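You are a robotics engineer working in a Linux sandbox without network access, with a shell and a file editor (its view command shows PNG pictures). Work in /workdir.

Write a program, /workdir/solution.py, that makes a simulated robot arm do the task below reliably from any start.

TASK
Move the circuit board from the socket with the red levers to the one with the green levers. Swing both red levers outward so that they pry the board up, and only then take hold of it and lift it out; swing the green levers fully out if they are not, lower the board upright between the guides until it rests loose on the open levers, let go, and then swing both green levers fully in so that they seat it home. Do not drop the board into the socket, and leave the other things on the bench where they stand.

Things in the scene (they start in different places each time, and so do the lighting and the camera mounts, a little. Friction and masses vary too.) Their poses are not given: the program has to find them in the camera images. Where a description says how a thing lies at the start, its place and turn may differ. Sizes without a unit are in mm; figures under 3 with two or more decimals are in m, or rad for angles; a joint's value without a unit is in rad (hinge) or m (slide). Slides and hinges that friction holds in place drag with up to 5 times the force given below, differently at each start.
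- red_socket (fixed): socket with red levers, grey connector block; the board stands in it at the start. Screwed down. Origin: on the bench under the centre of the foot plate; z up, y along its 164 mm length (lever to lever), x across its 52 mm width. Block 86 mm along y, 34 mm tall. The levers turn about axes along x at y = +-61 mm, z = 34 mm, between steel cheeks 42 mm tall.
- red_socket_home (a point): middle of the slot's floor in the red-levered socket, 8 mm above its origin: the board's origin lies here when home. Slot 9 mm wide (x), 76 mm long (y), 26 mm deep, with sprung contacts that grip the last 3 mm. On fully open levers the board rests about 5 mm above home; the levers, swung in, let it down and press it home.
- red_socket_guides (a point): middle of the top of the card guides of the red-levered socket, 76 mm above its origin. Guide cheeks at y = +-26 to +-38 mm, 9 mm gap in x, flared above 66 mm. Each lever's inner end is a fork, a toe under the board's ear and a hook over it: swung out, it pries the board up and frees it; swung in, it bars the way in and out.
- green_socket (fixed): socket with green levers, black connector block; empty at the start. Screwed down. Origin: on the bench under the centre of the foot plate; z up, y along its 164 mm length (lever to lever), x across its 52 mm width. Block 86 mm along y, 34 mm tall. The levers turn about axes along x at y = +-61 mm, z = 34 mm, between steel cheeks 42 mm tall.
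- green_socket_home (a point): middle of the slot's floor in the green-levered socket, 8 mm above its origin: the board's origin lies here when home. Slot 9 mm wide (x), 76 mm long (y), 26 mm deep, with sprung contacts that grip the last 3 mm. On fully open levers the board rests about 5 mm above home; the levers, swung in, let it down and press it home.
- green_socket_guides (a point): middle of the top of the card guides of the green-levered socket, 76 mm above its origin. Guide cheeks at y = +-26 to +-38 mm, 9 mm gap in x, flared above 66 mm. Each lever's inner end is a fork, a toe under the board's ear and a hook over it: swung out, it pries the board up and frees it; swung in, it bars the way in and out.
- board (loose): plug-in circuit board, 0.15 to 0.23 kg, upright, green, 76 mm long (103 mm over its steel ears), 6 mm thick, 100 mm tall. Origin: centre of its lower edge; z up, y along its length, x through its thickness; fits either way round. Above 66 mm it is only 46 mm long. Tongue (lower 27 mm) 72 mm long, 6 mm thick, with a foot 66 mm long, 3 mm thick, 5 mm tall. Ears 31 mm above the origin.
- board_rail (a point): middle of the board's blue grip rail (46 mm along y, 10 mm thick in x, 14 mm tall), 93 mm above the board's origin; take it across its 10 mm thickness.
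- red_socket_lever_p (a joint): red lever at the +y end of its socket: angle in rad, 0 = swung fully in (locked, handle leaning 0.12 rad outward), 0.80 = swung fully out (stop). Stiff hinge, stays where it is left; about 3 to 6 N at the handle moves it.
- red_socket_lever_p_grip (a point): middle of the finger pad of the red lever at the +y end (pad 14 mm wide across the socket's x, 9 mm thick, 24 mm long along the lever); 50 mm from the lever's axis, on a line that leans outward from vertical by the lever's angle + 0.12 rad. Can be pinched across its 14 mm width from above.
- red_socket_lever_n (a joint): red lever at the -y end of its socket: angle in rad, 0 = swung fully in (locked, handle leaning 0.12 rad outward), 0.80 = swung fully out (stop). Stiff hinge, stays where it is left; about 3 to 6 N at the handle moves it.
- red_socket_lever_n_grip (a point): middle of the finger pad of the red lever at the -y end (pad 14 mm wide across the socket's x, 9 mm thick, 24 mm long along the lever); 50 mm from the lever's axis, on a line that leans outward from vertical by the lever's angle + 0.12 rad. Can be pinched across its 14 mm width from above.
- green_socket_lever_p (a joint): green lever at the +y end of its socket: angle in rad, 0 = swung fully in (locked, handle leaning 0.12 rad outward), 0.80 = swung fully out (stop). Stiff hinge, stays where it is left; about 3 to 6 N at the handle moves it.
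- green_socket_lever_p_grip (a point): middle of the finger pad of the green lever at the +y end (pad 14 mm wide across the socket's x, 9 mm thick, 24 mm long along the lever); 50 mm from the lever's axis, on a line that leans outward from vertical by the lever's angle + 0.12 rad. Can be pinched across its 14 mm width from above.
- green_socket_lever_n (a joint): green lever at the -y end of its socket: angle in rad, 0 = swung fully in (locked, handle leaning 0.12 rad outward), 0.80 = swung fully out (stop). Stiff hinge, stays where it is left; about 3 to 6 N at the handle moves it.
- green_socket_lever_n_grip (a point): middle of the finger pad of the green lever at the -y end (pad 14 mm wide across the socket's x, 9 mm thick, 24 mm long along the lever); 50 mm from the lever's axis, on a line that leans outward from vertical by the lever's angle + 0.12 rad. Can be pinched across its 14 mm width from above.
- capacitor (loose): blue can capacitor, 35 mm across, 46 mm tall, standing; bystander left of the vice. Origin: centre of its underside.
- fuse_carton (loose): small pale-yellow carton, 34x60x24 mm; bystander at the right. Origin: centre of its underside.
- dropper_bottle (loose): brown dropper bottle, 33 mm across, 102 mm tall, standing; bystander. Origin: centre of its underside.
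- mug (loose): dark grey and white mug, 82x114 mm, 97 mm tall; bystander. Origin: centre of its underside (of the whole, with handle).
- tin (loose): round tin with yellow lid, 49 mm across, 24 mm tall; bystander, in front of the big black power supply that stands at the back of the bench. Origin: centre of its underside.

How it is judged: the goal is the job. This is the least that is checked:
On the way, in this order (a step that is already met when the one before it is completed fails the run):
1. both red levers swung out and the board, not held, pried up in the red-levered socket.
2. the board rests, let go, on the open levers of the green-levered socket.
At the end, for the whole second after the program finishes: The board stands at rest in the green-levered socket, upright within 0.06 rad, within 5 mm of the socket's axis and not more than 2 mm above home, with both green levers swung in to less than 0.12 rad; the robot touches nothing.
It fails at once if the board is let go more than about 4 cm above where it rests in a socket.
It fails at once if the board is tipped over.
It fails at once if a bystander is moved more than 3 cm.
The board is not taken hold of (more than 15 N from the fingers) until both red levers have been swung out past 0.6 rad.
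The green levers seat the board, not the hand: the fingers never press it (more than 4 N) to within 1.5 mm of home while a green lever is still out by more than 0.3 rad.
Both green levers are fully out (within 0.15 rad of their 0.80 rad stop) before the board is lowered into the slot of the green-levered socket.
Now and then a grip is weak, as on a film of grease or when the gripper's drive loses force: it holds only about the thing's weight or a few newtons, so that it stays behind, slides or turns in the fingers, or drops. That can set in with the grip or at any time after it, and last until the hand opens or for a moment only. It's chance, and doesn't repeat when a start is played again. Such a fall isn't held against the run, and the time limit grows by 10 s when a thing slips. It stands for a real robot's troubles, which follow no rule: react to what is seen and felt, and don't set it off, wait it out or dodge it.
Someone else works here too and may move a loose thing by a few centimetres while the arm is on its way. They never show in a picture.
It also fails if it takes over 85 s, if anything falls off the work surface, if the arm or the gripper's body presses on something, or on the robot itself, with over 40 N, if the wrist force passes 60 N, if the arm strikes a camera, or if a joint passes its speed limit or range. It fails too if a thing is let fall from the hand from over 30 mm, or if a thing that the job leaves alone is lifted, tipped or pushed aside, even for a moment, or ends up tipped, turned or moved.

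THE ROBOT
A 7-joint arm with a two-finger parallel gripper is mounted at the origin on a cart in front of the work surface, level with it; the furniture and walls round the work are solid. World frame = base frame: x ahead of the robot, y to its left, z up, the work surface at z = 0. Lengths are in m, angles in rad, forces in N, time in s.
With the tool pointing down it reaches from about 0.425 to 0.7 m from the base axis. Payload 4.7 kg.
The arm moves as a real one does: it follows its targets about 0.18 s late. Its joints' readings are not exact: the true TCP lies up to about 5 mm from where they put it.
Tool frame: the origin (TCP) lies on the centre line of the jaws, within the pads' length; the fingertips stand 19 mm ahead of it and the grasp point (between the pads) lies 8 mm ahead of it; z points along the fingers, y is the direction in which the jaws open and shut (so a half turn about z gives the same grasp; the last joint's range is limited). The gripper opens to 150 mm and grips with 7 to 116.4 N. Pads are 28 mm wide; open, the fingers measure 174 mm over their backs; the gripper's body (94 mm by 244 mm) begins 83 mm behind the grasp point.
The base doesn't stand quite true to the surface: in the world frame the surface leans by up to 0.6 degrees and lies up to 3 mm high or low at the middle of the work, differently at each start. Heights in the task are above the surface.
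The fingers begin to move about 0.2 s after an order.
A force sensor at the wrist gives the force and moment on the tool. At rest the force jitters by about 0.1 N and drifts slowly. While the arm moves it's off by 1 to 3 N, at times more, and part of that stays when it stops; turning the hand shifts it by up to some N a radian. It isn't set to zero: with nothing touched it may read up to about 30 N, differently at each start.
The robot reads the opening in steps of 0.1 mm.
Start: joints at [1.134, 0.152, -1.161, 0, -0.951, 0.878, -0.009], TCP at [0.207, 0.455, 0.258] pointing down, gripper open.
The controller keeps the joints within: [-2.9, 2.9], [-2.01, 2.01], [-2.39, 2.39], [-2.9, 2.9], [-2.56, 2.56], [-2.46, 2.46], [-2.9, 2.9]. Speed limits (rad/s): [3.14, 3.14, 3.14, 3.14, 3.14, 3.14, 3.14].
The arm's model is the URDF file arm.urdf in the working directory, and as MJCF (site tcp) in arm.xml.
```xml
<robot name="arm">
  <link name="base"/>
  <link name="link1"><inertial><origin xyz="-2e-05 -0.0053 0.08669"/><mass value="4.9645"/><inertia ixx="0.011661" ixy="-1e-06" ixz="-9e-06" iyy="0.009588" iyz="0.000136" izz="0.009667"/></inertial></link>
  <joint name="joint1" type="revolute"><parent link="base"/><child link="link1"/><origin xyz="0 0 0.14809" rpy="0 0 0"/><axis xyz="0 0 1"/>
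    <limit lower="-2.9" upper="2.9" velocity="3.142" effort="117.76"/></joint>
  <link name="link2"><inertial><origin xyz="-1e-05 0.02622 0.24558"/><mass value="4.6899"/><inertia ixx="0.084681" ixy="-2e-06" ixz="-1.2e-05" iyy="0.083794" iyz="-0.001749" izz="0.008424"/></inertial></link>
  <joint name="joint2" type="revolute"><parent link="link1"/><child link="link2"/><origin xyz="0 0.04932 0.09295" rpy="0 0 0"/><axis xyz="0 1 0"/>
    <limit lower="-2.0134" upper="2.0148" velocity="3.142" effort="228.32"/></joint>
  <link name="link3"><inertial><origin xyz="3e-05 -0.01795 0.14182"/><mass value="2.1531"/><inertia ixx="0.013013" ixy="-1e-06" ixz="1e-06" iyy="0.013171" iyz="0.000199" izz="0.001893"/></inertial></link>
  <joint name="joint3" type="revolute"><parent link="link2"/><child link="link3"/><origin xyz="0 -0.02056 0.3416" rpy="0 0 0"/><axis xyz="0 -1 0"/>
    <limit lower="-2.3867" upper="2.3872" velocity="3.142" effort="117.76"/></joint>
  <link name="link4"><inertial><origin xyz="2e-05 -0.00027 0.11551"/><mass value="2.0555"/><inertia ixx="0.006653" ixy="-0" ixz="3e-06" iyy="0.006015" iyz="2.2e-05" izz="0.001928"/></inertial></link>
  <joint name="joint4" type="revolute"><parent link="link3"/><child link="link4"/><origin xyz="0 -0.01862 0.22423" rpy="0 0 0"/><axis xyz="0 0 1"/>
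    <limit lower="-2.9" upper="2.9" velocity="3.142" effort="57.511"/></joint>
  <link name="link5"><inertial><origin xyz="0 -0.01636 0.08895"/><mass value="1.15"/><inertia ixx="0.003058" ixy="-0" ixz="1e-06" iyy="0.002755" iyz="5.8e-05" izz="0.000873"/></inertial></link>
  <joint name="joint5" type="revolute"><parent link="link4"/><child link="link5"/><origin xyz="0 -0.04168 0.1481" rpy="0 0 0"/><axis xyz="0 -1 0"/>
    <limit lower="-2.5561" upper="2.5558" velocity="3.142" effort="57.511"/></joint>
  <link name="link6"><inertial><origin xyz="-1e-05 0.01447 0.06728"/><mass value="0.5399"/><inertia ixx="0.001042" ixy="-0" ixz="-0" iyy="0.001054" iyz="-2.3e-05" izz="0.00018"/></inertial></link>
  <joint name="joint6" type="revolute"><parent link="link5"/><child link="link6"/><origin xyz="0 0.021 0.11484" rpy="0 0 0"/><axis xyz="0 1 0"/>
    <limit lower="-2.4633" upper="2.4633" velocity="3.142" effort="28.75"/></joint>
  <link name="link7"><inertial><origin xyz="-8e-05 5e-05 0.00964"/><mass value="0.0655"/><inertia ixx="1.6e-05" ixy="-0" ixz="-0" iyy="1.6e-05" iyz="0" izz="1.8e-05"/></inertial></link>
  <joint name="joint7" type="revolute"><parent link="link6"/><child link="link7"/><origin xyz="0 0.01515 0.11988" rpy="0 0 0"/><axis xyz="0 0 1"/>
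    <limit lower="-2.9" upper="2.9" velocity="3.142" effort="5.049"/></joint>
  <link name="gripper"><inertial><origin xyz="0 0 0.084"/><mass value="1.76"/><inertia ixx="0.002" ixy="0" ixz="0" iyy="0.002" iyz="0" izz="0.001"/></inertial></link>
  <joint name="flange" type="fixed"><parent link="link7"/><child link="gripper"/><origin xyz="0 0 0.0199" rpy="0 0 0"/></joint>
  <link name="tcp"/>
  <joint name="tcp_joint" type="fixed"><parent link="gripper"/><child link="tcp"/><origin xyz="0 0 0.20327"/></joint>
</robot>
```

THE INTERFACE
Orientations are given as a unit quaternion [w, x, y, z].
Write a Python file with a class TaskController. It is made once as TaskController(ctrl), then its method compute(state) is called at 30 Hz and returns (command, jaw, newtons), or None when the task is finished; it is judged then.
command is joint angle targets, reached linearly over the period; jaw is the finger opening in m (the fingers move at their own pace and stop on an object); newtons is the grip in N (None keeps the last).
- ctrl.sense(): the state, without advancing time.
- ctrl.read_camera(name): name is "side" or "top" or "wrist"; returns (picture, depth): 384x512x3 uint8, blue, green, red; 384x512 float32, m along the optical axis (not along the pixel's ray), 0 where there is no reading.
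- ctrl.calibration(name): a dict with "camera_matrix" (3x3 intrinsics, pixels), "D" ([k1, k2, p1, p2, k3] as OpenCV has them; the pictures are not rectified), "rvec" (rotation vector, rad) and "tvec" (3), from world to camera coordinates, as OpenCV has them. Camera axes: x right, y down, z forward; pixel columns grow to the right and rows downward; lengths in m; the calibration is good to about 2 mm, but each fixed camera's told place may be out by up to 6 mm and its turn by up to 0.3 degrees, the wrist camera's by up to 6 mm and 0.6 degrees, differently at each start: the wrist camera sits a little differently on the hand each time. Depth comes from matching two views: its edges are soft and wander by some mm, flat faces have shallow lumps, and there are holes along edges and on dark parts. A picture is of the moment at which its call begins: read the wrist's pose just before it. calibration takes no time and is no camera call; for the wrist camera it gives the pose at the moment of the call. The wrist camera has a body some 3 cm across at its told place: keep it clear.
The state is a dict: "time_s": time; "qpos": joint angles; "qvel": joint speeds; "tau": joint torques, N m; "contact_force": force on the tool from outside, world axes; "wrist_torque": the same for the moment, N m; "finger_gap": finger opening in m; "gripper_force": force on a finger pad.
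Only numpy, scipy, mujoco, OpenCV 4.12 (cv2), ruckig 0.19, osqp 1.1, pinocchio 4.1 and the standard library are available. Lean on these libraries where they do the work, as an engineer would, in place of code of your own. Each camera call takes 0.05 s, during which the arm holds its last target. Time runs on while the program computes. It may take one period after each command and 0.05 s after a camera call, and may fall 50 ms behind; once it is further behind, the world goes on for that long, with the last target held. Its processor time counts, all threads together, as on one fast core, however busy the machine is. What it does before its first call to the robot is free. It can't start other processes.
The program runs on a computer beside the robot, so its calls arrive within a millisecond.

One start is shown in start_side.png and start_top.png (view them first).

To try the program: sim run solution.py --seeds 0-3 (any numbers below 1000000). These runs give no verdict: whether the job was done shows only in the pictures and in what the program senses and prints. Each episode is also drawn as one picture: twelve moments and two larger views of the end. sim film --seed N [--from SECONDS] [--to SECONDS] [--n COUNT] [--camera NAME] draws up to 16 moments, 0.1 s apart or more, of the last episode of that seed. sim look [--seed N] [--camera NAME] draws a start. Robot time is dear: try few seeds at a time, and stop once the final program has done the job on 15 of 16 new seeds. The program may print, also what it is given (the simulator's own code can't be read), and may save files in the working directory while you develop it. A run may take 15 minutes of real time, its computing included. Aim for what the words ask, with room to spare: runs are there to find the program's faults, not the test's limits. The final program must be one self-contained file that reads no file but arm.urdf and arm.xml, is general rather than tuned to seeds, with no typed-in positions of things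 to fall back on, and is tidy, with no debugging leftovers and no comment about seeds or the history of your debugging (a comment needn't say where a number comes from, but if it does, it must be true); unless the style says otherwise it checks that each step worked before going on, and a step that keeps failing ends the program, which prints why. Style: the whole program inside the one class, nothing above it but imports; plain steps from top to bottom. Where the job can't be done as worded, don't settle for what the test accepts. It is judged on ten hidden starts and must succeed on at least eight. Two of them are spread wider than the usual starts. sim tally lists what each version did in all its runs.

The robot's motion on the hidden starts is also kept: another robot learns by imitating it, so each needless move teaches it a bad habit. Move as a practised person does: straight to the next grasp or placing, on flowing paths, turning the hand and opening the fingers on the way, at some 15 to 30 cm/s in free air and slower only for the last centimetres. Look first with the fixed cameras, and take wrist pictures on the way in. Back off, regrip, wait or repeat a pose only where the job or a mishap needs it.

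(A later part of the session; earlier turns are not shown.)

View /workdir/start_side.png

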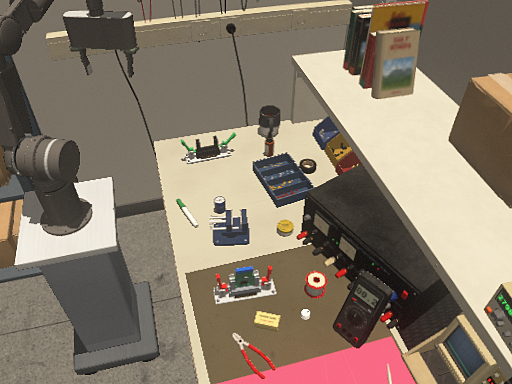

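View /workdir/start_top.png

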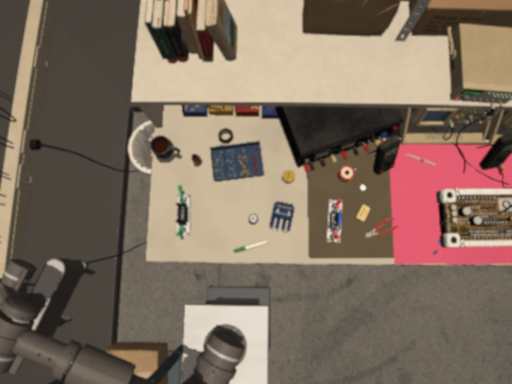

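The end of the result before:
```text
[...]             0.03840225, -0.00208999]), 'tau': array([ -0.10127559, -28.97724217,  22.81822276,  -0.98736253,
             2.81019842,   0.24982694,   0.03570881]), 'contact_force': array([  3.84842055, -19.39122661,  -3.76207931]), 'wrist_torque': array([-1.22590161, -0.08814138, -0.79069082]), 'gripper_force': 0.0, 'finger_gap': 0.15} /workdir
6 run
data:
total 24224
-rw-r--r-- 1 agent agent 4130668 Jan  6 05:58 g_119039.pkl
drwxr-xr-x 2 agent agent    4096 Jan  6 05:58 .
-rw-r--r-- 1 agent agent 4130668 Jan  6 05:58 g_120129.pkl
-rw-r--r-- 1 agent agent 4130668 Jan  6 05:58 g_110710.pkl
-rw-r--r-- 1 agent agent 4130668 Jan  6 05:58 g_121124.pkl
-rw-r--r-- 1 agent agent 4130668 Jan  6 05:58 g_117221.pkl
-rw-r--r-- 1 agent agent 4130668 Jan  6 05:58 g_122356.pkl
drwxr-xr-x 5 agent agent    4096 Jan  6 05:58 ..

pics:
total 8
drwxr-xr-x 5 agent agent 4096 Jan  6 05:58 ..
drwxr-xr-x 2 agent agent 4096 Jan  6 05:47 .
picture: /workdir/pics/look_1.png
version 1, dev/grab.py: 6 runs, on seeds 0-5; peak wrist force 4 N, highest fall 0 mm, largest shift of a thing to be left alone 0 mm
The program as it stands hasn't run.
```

```bash
cd /workdir; cat > dev/u.py <<'E'
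import numpy as np, cv2, pickle, glob, mujoco
from scipy.spatial.transform import Rotation as Rot
np.set_printoptions(precision=4,suppress=True,linewidth=160)
M=mujoco.MjModel.from_xml_path('/workdir/arm.xml');D=mujoco.MjData(M)
def fk(q):
    D.qpos[:]=q;mujoco.mj_kinematics(M,D);return D.site_xpos[0].copy(),D.site_xmat[0].reshape(3,3).copy()
def cam(c):
    R=cv2.Rodrigues(c['rvec'])[0];return -R.T@c['tvec'],R.T
def cloud(c,d):
    u,v=np.meshgrid(np.arange(512.),np.arange(384.))
    n=cv2.undistortPoints(np.stack([u,v],-1).reshape(-1,1,2),c['camera_matrix'],c['D']).reshape(384,512,2)
    p,R=cam(c)
    return (np.dstack([n,np.ones((384,512))])*d[...,None])@R.T+p
def proj(c,P): return cv2.projectPoints(np.array(P,float).reshape(-1,3),c['rvec'],c['tvec'],c['camera_matrix'],c['D'])[0].reshape(-1,2)
E
cat > dev/a.py <<'E'
from u import *
rows=[]
for f in sorted(glob.glob('../data/g_*')):
    d=pickle.load(open(f,'rb'))
    p,R=fk(d['st']['qpos']);pc,Rc=cam(d['wrist'][0])
    print(p,R.T@(pc-p),cam(d['side'][0])[0],cam(d['top'][0])[0]);
    r=[]
    for n in('side','top'):
        for P in([.5,-.28,.04],[.5,.27,.04]):
            u,v=proj(d[n][0],P)[0].astype(int)
            r.append(cv2.resize(d[n][1][v-50:v+50,u-60:u+60],None,fx=3,fy=3,interpolation=cv2.INTER_CUBIC))
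    rows.append(np.hstack(r))
print(R,R.T@Rc)
cv2.imwrite('../pics/a.png',np.vstack(rows))
cv2.imwrite('../pics/b.png',d['wrist'][1])
E
cd dev; python3 a.py
```

View /workdir/pics/a.png

View /workdir/pics/b.png

View /workdir/pics/look_1.png

```text
[0.2039 0.4517 0.2484] [-0.0833 -0.0014 -0.1856] [ 0.314  -1.0711  0.9881] [ 0.319  -0.1414  1.4449]
[0.2043 0.4531 0.2536] [-0.0831 -0.0014 -0.1843] [ 0.2932 -1.0696  0.9748] [ 0.3357 -0.121   1.4243]
[0.2034 0.4538 0.2536] [-0.0831 -0.0014 -0.1843] [ 0.3056 -1.0561  1.0072] [ 0.3457 -0.1231  1.4179]
[0.203  0.4519 0.2484] [-0.0834 -0.0013 -0.1856] [ 0.3218 -1.0778  0.9775] [ 0.3121 -0.1378  1.4428]
[0.2062 0.4504 0.2484] [-0.0833 -0.0014 -0.1856] [ 0.2829 -1.0695  0.9845] [ 0.3225 -0.1359  1.4362]
[0.2019 0.454  0.2536] [-0.0831 -0.0014 -0.1843] [ 0.3189 -1.0586  1.003 ] [ 0.347  -0.123   1.4187]
[[-0.4086 -0.9126 -0.0101]
 [-0.9126  0.4087 -0.0117]
 [ 0.0148  0.0045 -0.9999]] [[ 0.0006  0.965   0.2623]
 [-1.      0.0005  0.0005]
 [ 0.0003 -0.2623  0.965 ]]
```

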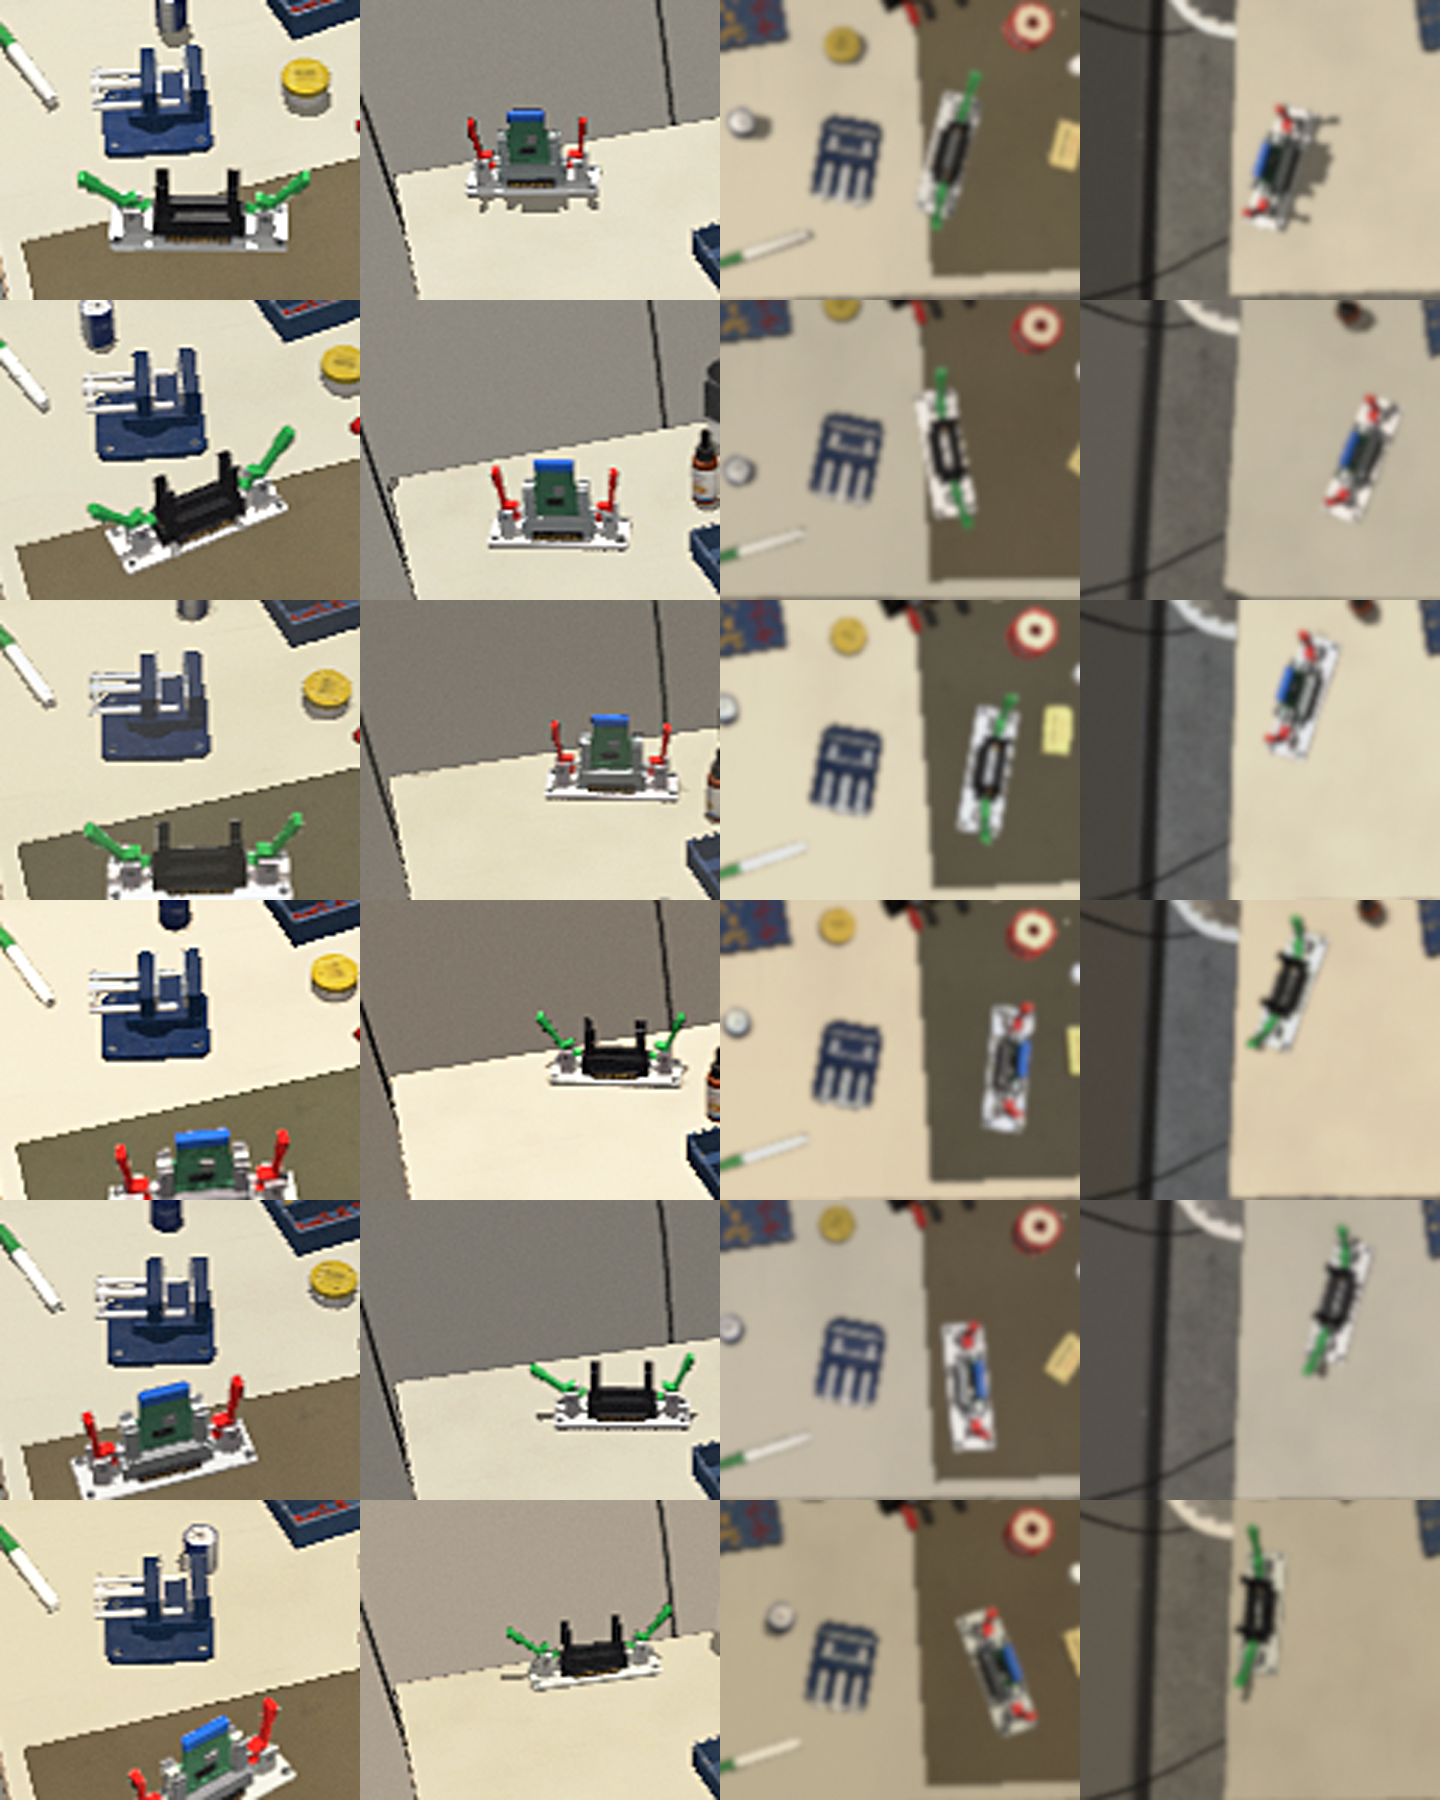

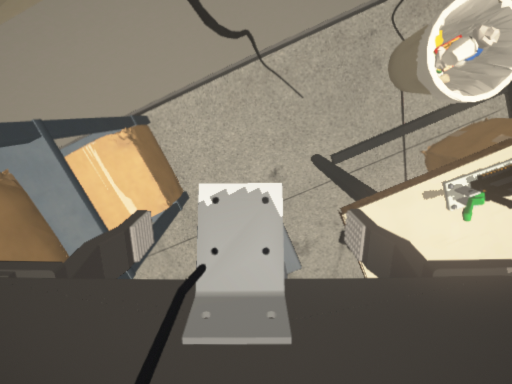

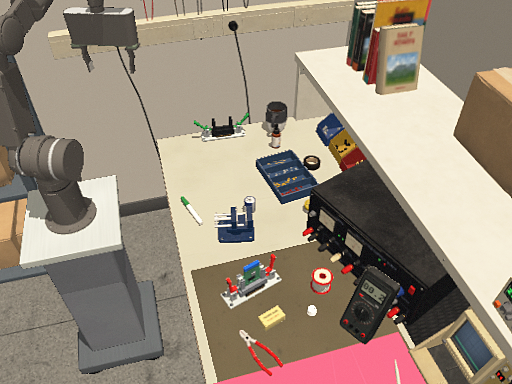

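```bash
cd /workdir/dev; cat > a.py <<'E'
from u import *
ims=[];dd=[]
for f in sorted(glob.glob('../data/g_*')):
    d=pickle.load(open(f,'rb'))
    ims.append(d['wrist'][1])
    p,R=fk(d['st']['qpos'])
    P=(cloud(d['wrist'][0],d['wrist'][2])-p)@R
    print([ (P[v,u].round(3),d['wrist'][2][v,u]) for u,v in((240,225),(240,320),(140,235),(355,235),(100,330))])
dep=cv2.applyColorMap(np.clip(d['wrist'][2]*400,0,255).astype(np.uint8),cv2.COLORMAP_JET)
cv2.imwrite('../pics/b.png',np.vstack([np.hstack(ims[:3]),np.hstack(ims[3:5]+[dep])]))
# height maps
out=[]
for n in('side','top'):
    P=cloud(d[n][0],d[n][2])
    h=cv2.applyColorMap(np.clip((P[...,2]+.02)/.15*255,0,255).astype(np.uint8),cv2.COLORMAP_JET);h[d[n][2]==0]=0
    out.append(cv2.resize(np.vstack([d[n][1],h]),None,fx=1.7,fy=1.7,interpolation=0))
    Q=P[d[n][2]>0];Q=Q[(abs(Q[:,1])<.45)&(Q[:,0]>.38)]
    for z in np.arange(.06,.7,.04):
        m=(Q[:,2]>z)&(Q[:,2]<z+.04)
        if m.sum()>10: print(n,round(z,2),np.percentile(Q[m,0],[1,5]),m.sum())
cv2.imwrite('../pics/a.png',np.hstack(out))
E
python3 a.py
```

View /workdir/pics/a.png

View /workdir/pics/b.png

```text
[(array([-0.048,  0.003, -0.102]), np.float32(0.08945402)), (array([-0.028,  0.003, -0.122]), np.float32(0.07605172)), (array([-0.003,  0.075, -0.015]), np.float32(0.18522736)), (array([ 0.005, -0.076,  0.003]), np.float32(0.20489205)), (array([-0.025,  0.042, -0.123]), np.float32(0.076132536))]
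[(array([-0.048,  0.003, -0.103]), np.float32(0.087218665)), (array([-0.028,  0.003, -0.121]), np.float32(0.07554872)), (array([-0.004,  0.074, -0.017]), np.float32(0.18219475)), (array([ 0.008, -0.078,  0.008]), np.float32(0.20908552)), (array([-0.024,  0.042, -0.121]), np.float32(0.076318786))]
[(array([-0.047,  0.003, -0.101]), np.float32(0.08960059)), (array([-0.03 ,  0.002, -0.124]), np.float32(0.07241181)), (array([-0.002,  0.076, -0.013]), np.float32(0.18705624)), (array([ 0.006, -0.076,  0.003]), np.float32(0.20436397)), (array([-0.03 ,  0.038, -0.127]), np.float32(0.068822876))]
[(array([-0.049,  0.003, -0.104]), np.float32(0.087878965)), (array([-0.033,  0.002, -0.128]), np.float32(0.06849788)), (array([-0.003,  0.076, -0.014]), np.float32(0.18626726)), (array([ 0.007, -0.078,  0.007]), np.float32(0.20940088)), (array([-0.033,  0.036, -0.131]), np.float32(0.065734975))]
[(array([-0.05 ,  0.003, -0.107]), np.float32(0.084906764)), (array([-0.033,  0.002, -0.128]), np.float32(0.06890556)), (array([-0.005,  0.074, -0.019]), np.float32(0.18167137)), (array([ 0.004, -0.075,  0.001]), np.float32(0.20285055)), (array([-0.03 ,  0.038, -0.128]), np.float32(0.069707125))]
[(array([-0.048,  0.003, -0.104]), np.float32(0.08693069)), (array([-0.029,  0.002, -0.122]), np.float32(0.0740089)), (array([ 0.001,  0.078, -0.008]), np.float32(0.19207858)), (array([ 0.001, -0.072, -0.007]), np.float32(0.19288102)), (array([-0.026,  0.04 , -0.124]), np.float32(0.0733614))]
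side 0.06 [0.4255 0.4687] 1414
side 0.1 [0.4865 0.691 ] 573
side 0.14 [0.6976 0.707 ] 2458
side 0.18 [0.7107 0.7275] 1941
side 0.22 [0.8481 0.8496] 498
side 0.26 [0.8507 0.8574] 14610
side 0.3 [0.9974 1.0011] 2271
side 0.34 [1.0017 1.0043] 2359
side 0.38 [1.001  1.0039] 2601
side 0.42 [0.9982 1.0044] 3195
side 0.46 [1.004  1.0144] 3233
side 0.5 [1.0081 1.0234] 1336
side 0.54 [1.2629 1.2646] 448
side 0.58 [1.2624 1.2628] 44
top 0.06 [0.4286 0.4634] 866
top 0.1 [0.6864 0.6892] 339
top 0.14 [0.689 0.696] 700
top 0.18 [0.7068 0.7242] 2461
top 0.22 [0.8447 0.846 ] 448
top 0.26 [0.846  0.8529] 16268
top 0.3 [0.9854 0.9915] 1002
top 0.34 [0.9828 0.9888] 1064
top 0.38 [0.9842 0.9901] 1142
top 0.42 [0.9887 0.9913] 959
top 0.46 [0.9889 0.9946] 1352
top 0.5 [0.9918 0.9938] 159
```

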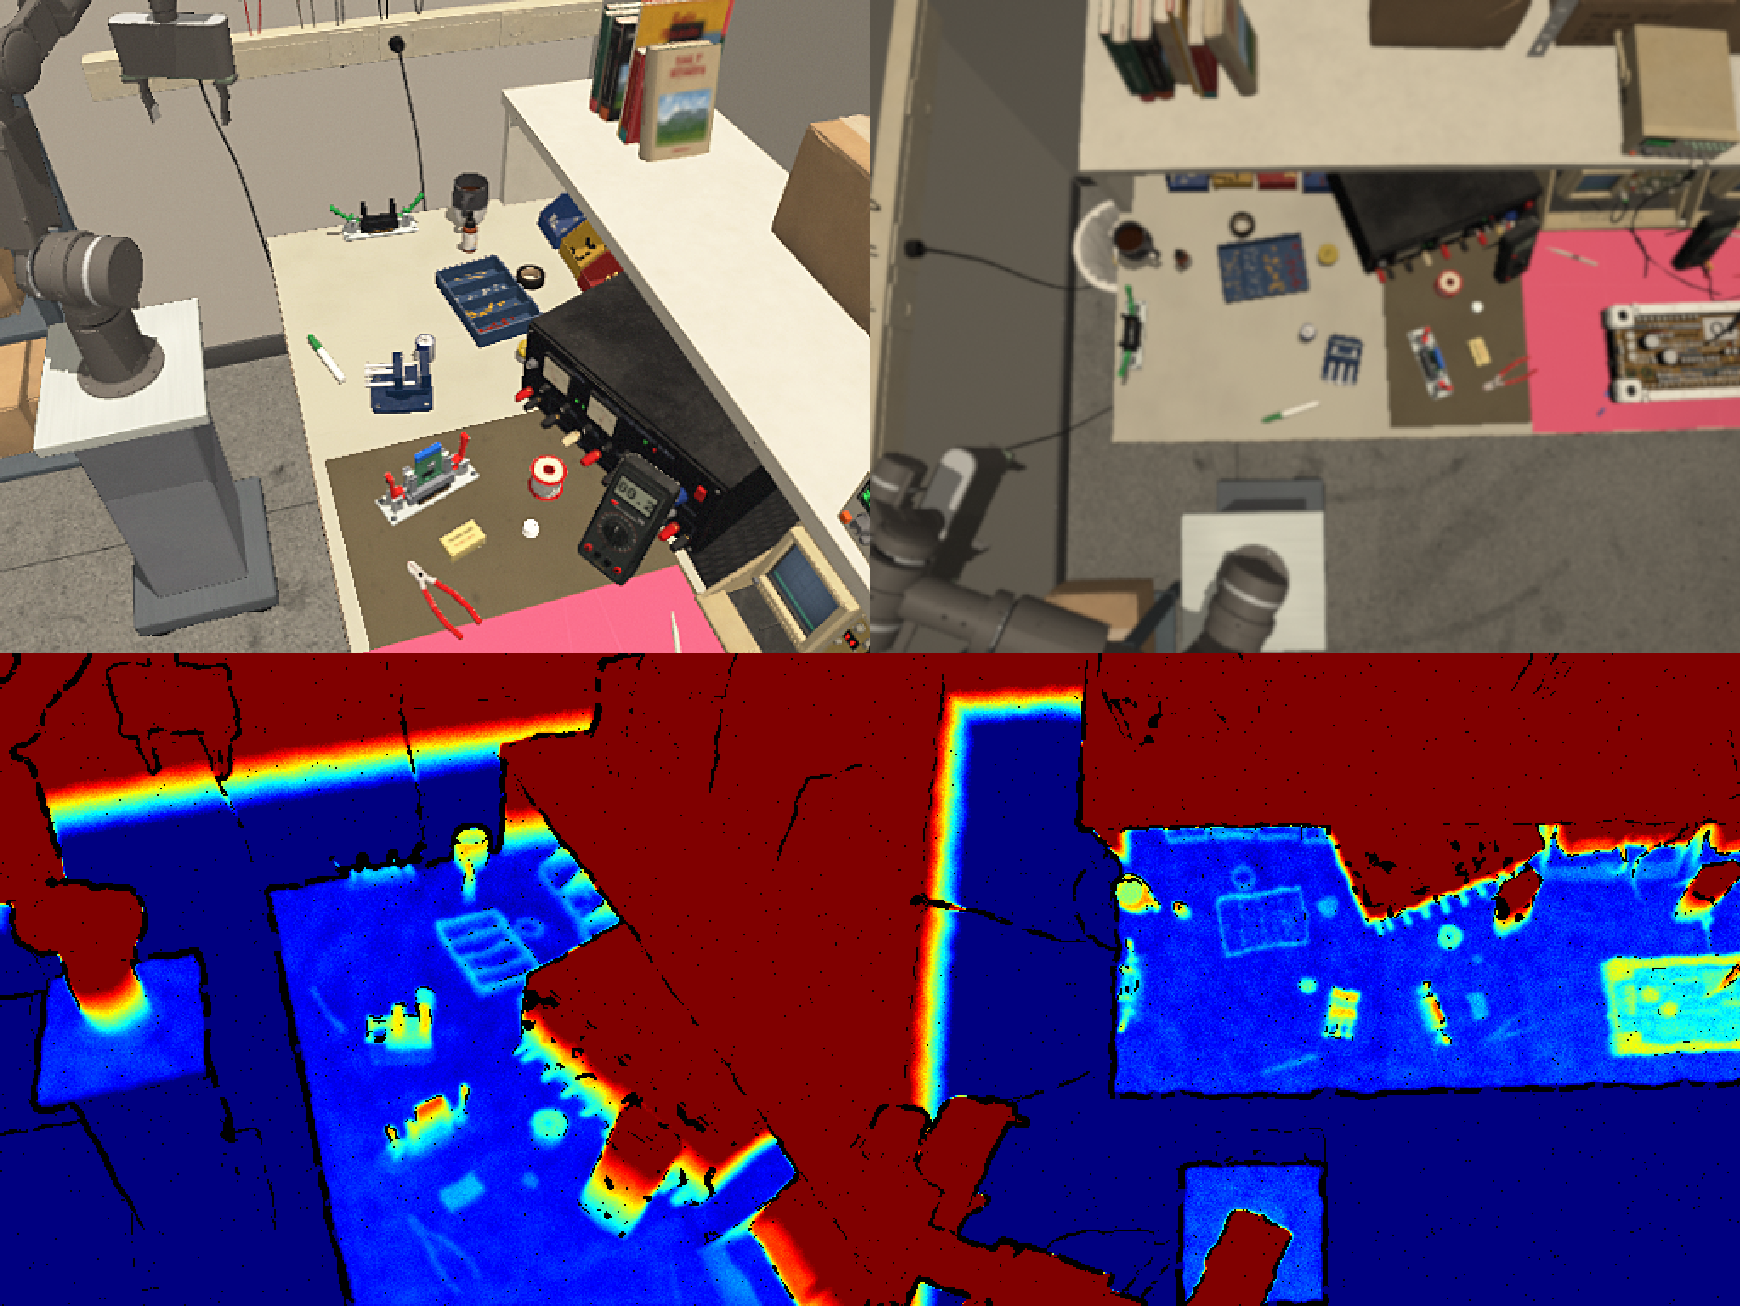

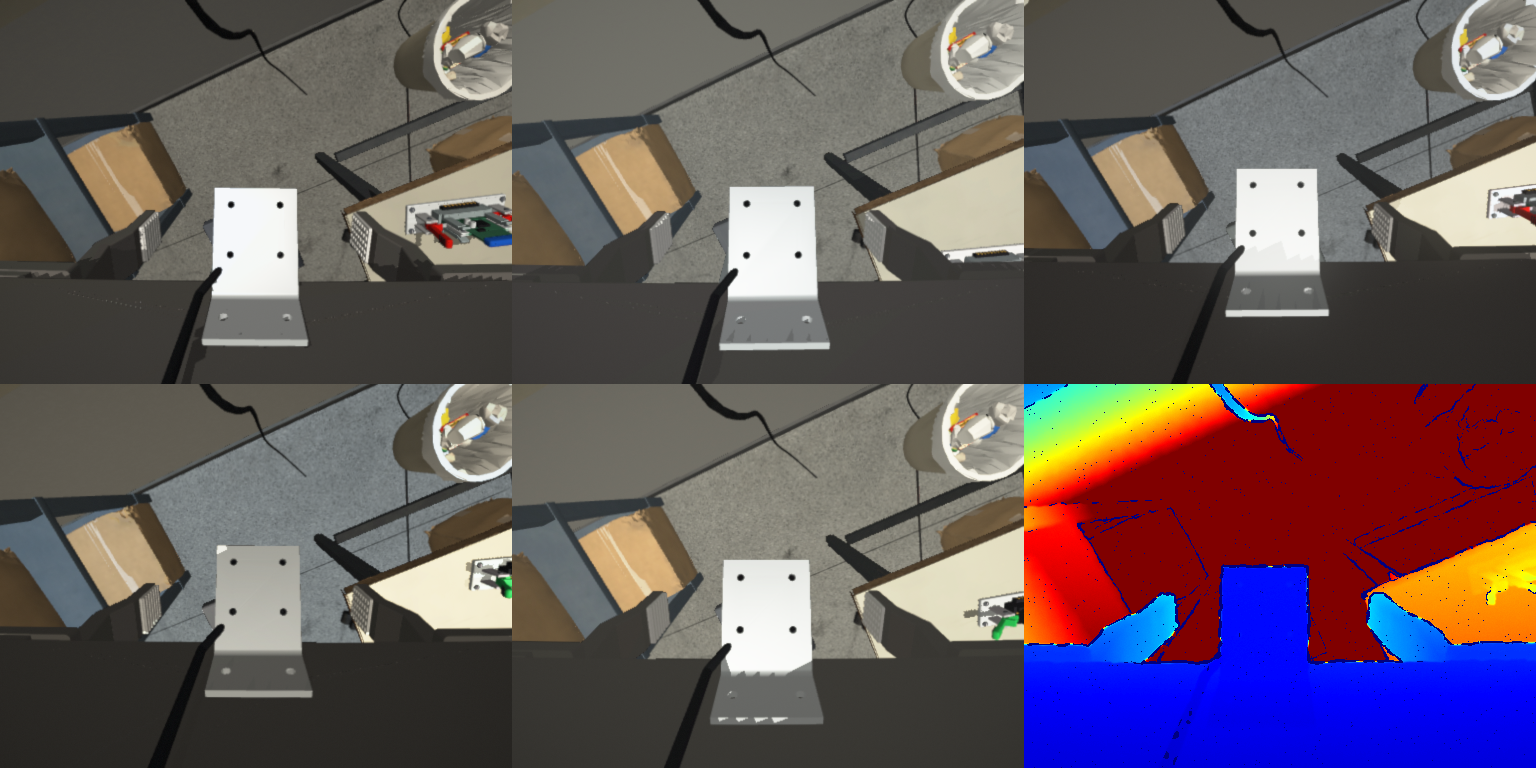

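```bash
cd /workdir; mkdir -p data/looks; time (for s in $(seq 100 123); do sim look --seed $s --camera top >/tmp/o; cp $(awk '{print $2}' /tmp/o) data/looks/top_$s.png; done); sim look --seed 100 --camera wrist; ls pics | head -5
cd dev; cat > a.py <<'E'
from u import *
ims=[cv2.imread(f) for f in sorted(glob.glob('../data/looks/top*'))];print(ims[0].shape)
ims=[cv2.resize(i[125:275,125:405],None,fx=1.7,fy=1.7) for i in ims]
cv2.imwrite('../pics/a.png',np.vstack([np.hstack(ims[i:i+4]) for i in range(0,24,4)]))
E
python3 a.py
```

View /workdir/pics/a.png

```text
picture: /workdir/pics/look_26.png
a.png
b.png
look_1.png
look_10.png
look_11.png
(384, 512, 3)

real	1m5.264s
user	0m0.698s
sys	0m0.163s
```

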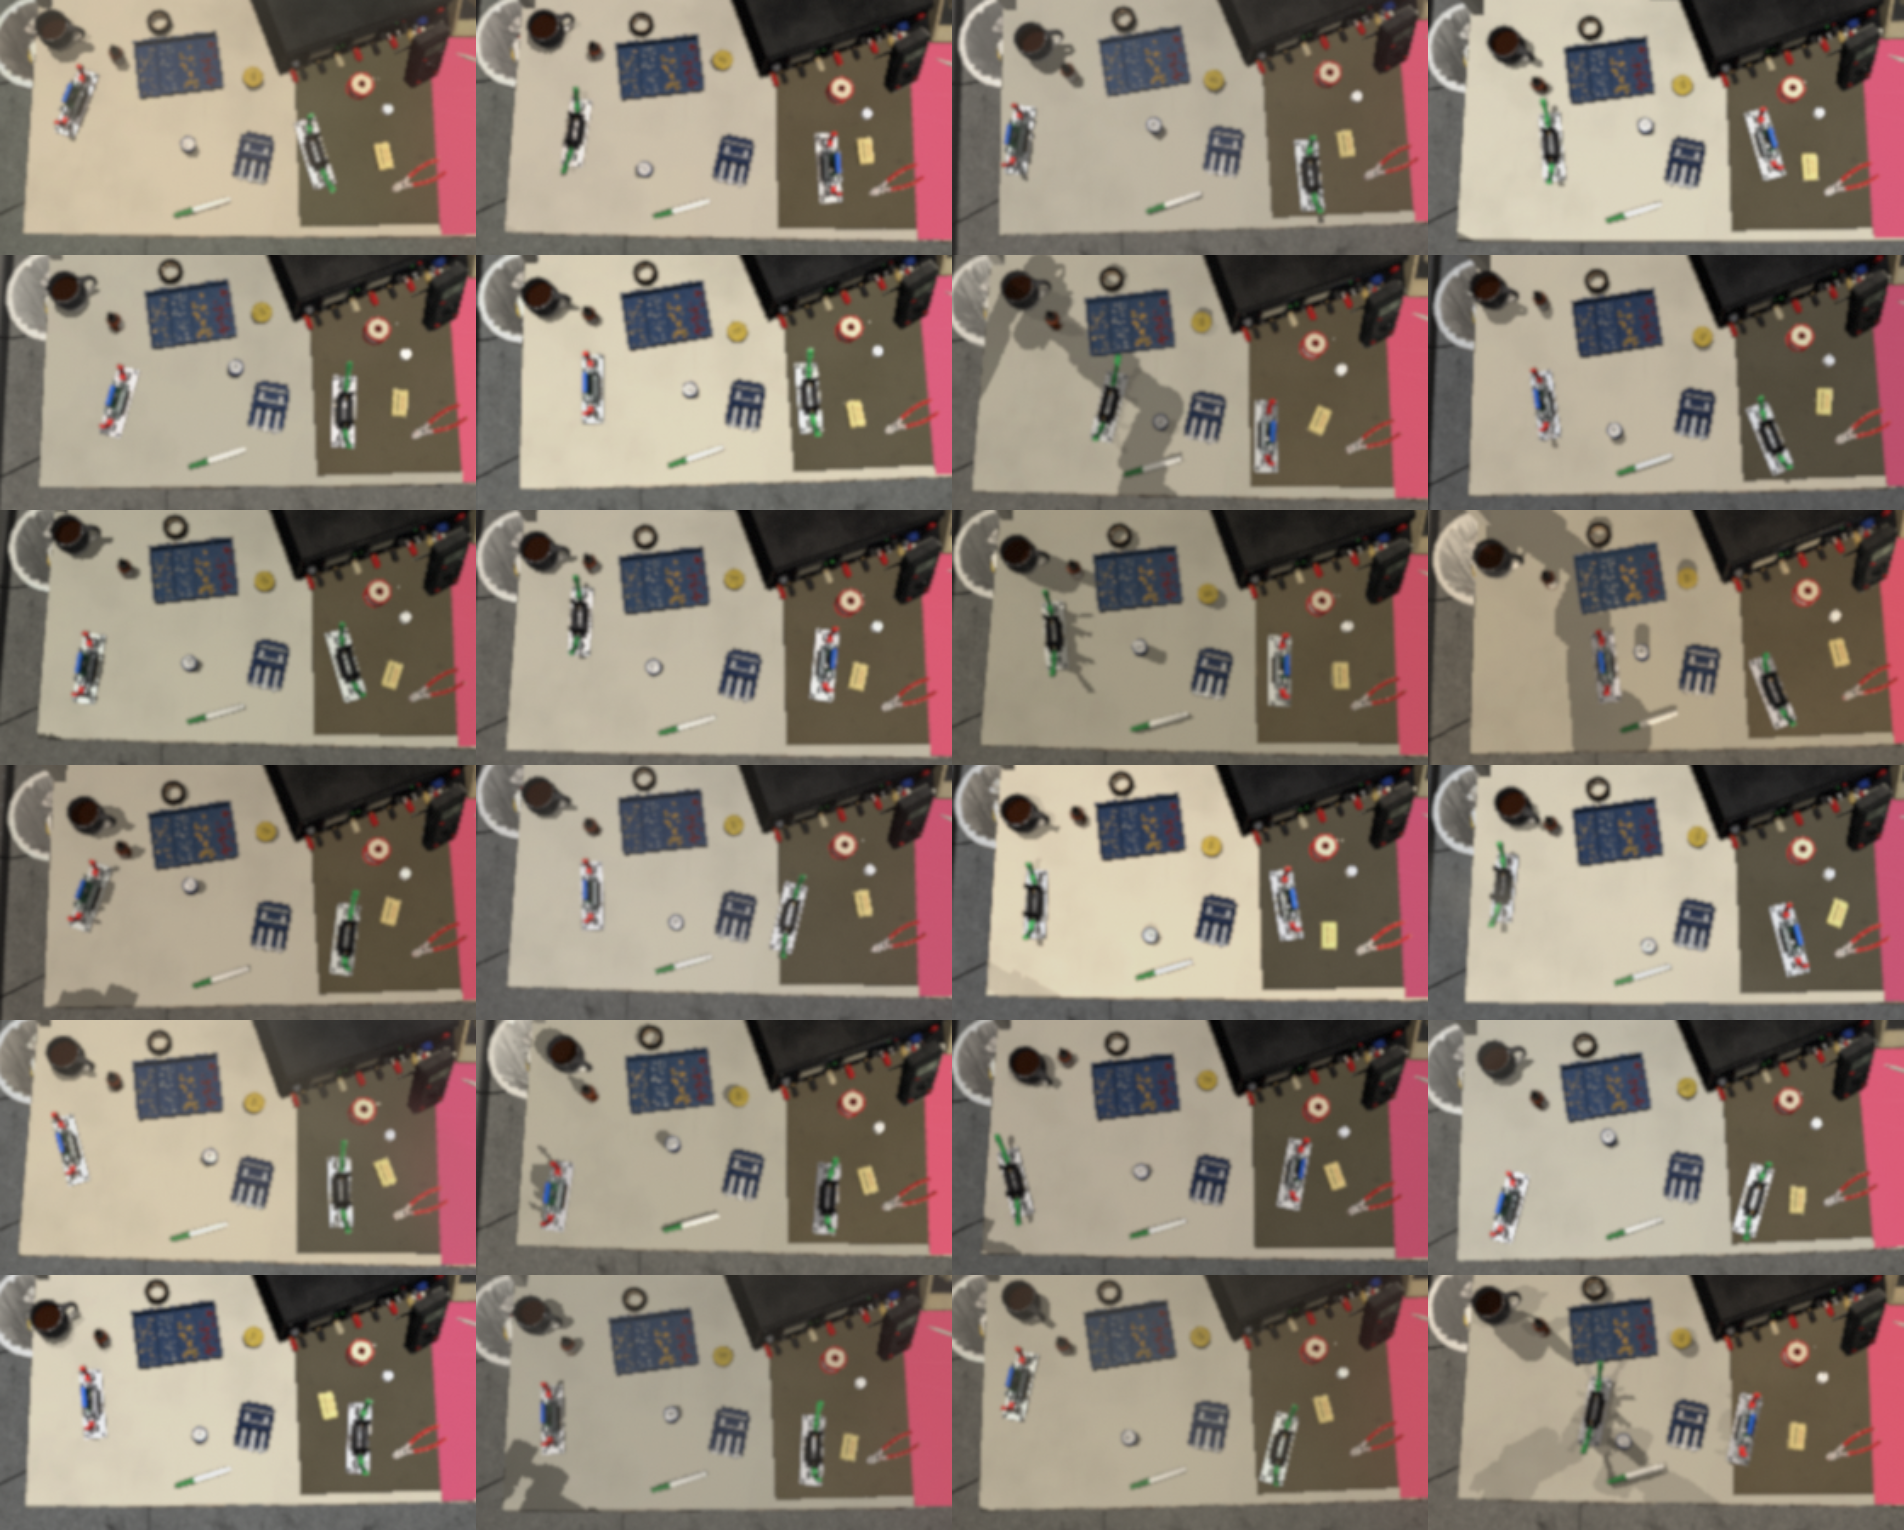

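```bash
cd /workdir; (for s in $(seq 200 279); do sim look --seed $s --camera wrist >/tmp/o2; mv $(awk '{print $2}' /tmp/o2) data/looks/wrist_$s.png; done) ; rm pics/look_*
cd dev; cat > coarse.py <<'E'
from u import *
import time,itertools
def tint(img,col):
    b,g,r=cv2.split(img.astype(np.float32))
    own,rest={'red':(r,np.maximum(g,b)),'green':(g,np.maximum(r,b)),'blue':(b,np.maximum(r,g))}[col]
    return (own-rest)/(own+25)
def rays(c,px):
    n=cv2.undistortPoints(px.astype(float).reshape(-1,1,2),c['camera_matrix'],c['D']).reshape(-1,2)
    p,R=cam(c);return p,np.c_[n,np.ones(len(n))]@R.T
def find(d,col):
    thr={'red':.35,'green':.2,'blue':.3}[col]
    mt=tint(d['top'][1],col)>thr
    ms=cv2.dilate((tint(d['side'][1],col)>thr).astype(np.uint8),np.ones((3,3)))
    return mt,ms
if __name__=='__main__':
  rows=[]
  for f in sorted(glob.glob('../data/g_*'))[::2]:
    d=pickle.load(open(f,'rb'))
    rows.append(np.hstack([np.dstack([np.clip(tint(d[n][1],c)*400,0,255) for c in('blue','green','red')]) for n in('side','top')]))
  cv2.imwrite('../pics/a.png',cv2.resize(np.vstack(rows),None,fx=1.6,fy=1.6,interpolation=0))
E
python3 coarse.py
```

View /workdir/pics/a.png

```text
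[ WARN:0@0.272] global loadsave.cpp:1063 imwrite_ Unsupported depth image for selected encoder is fallbacked to CV_8U.
```

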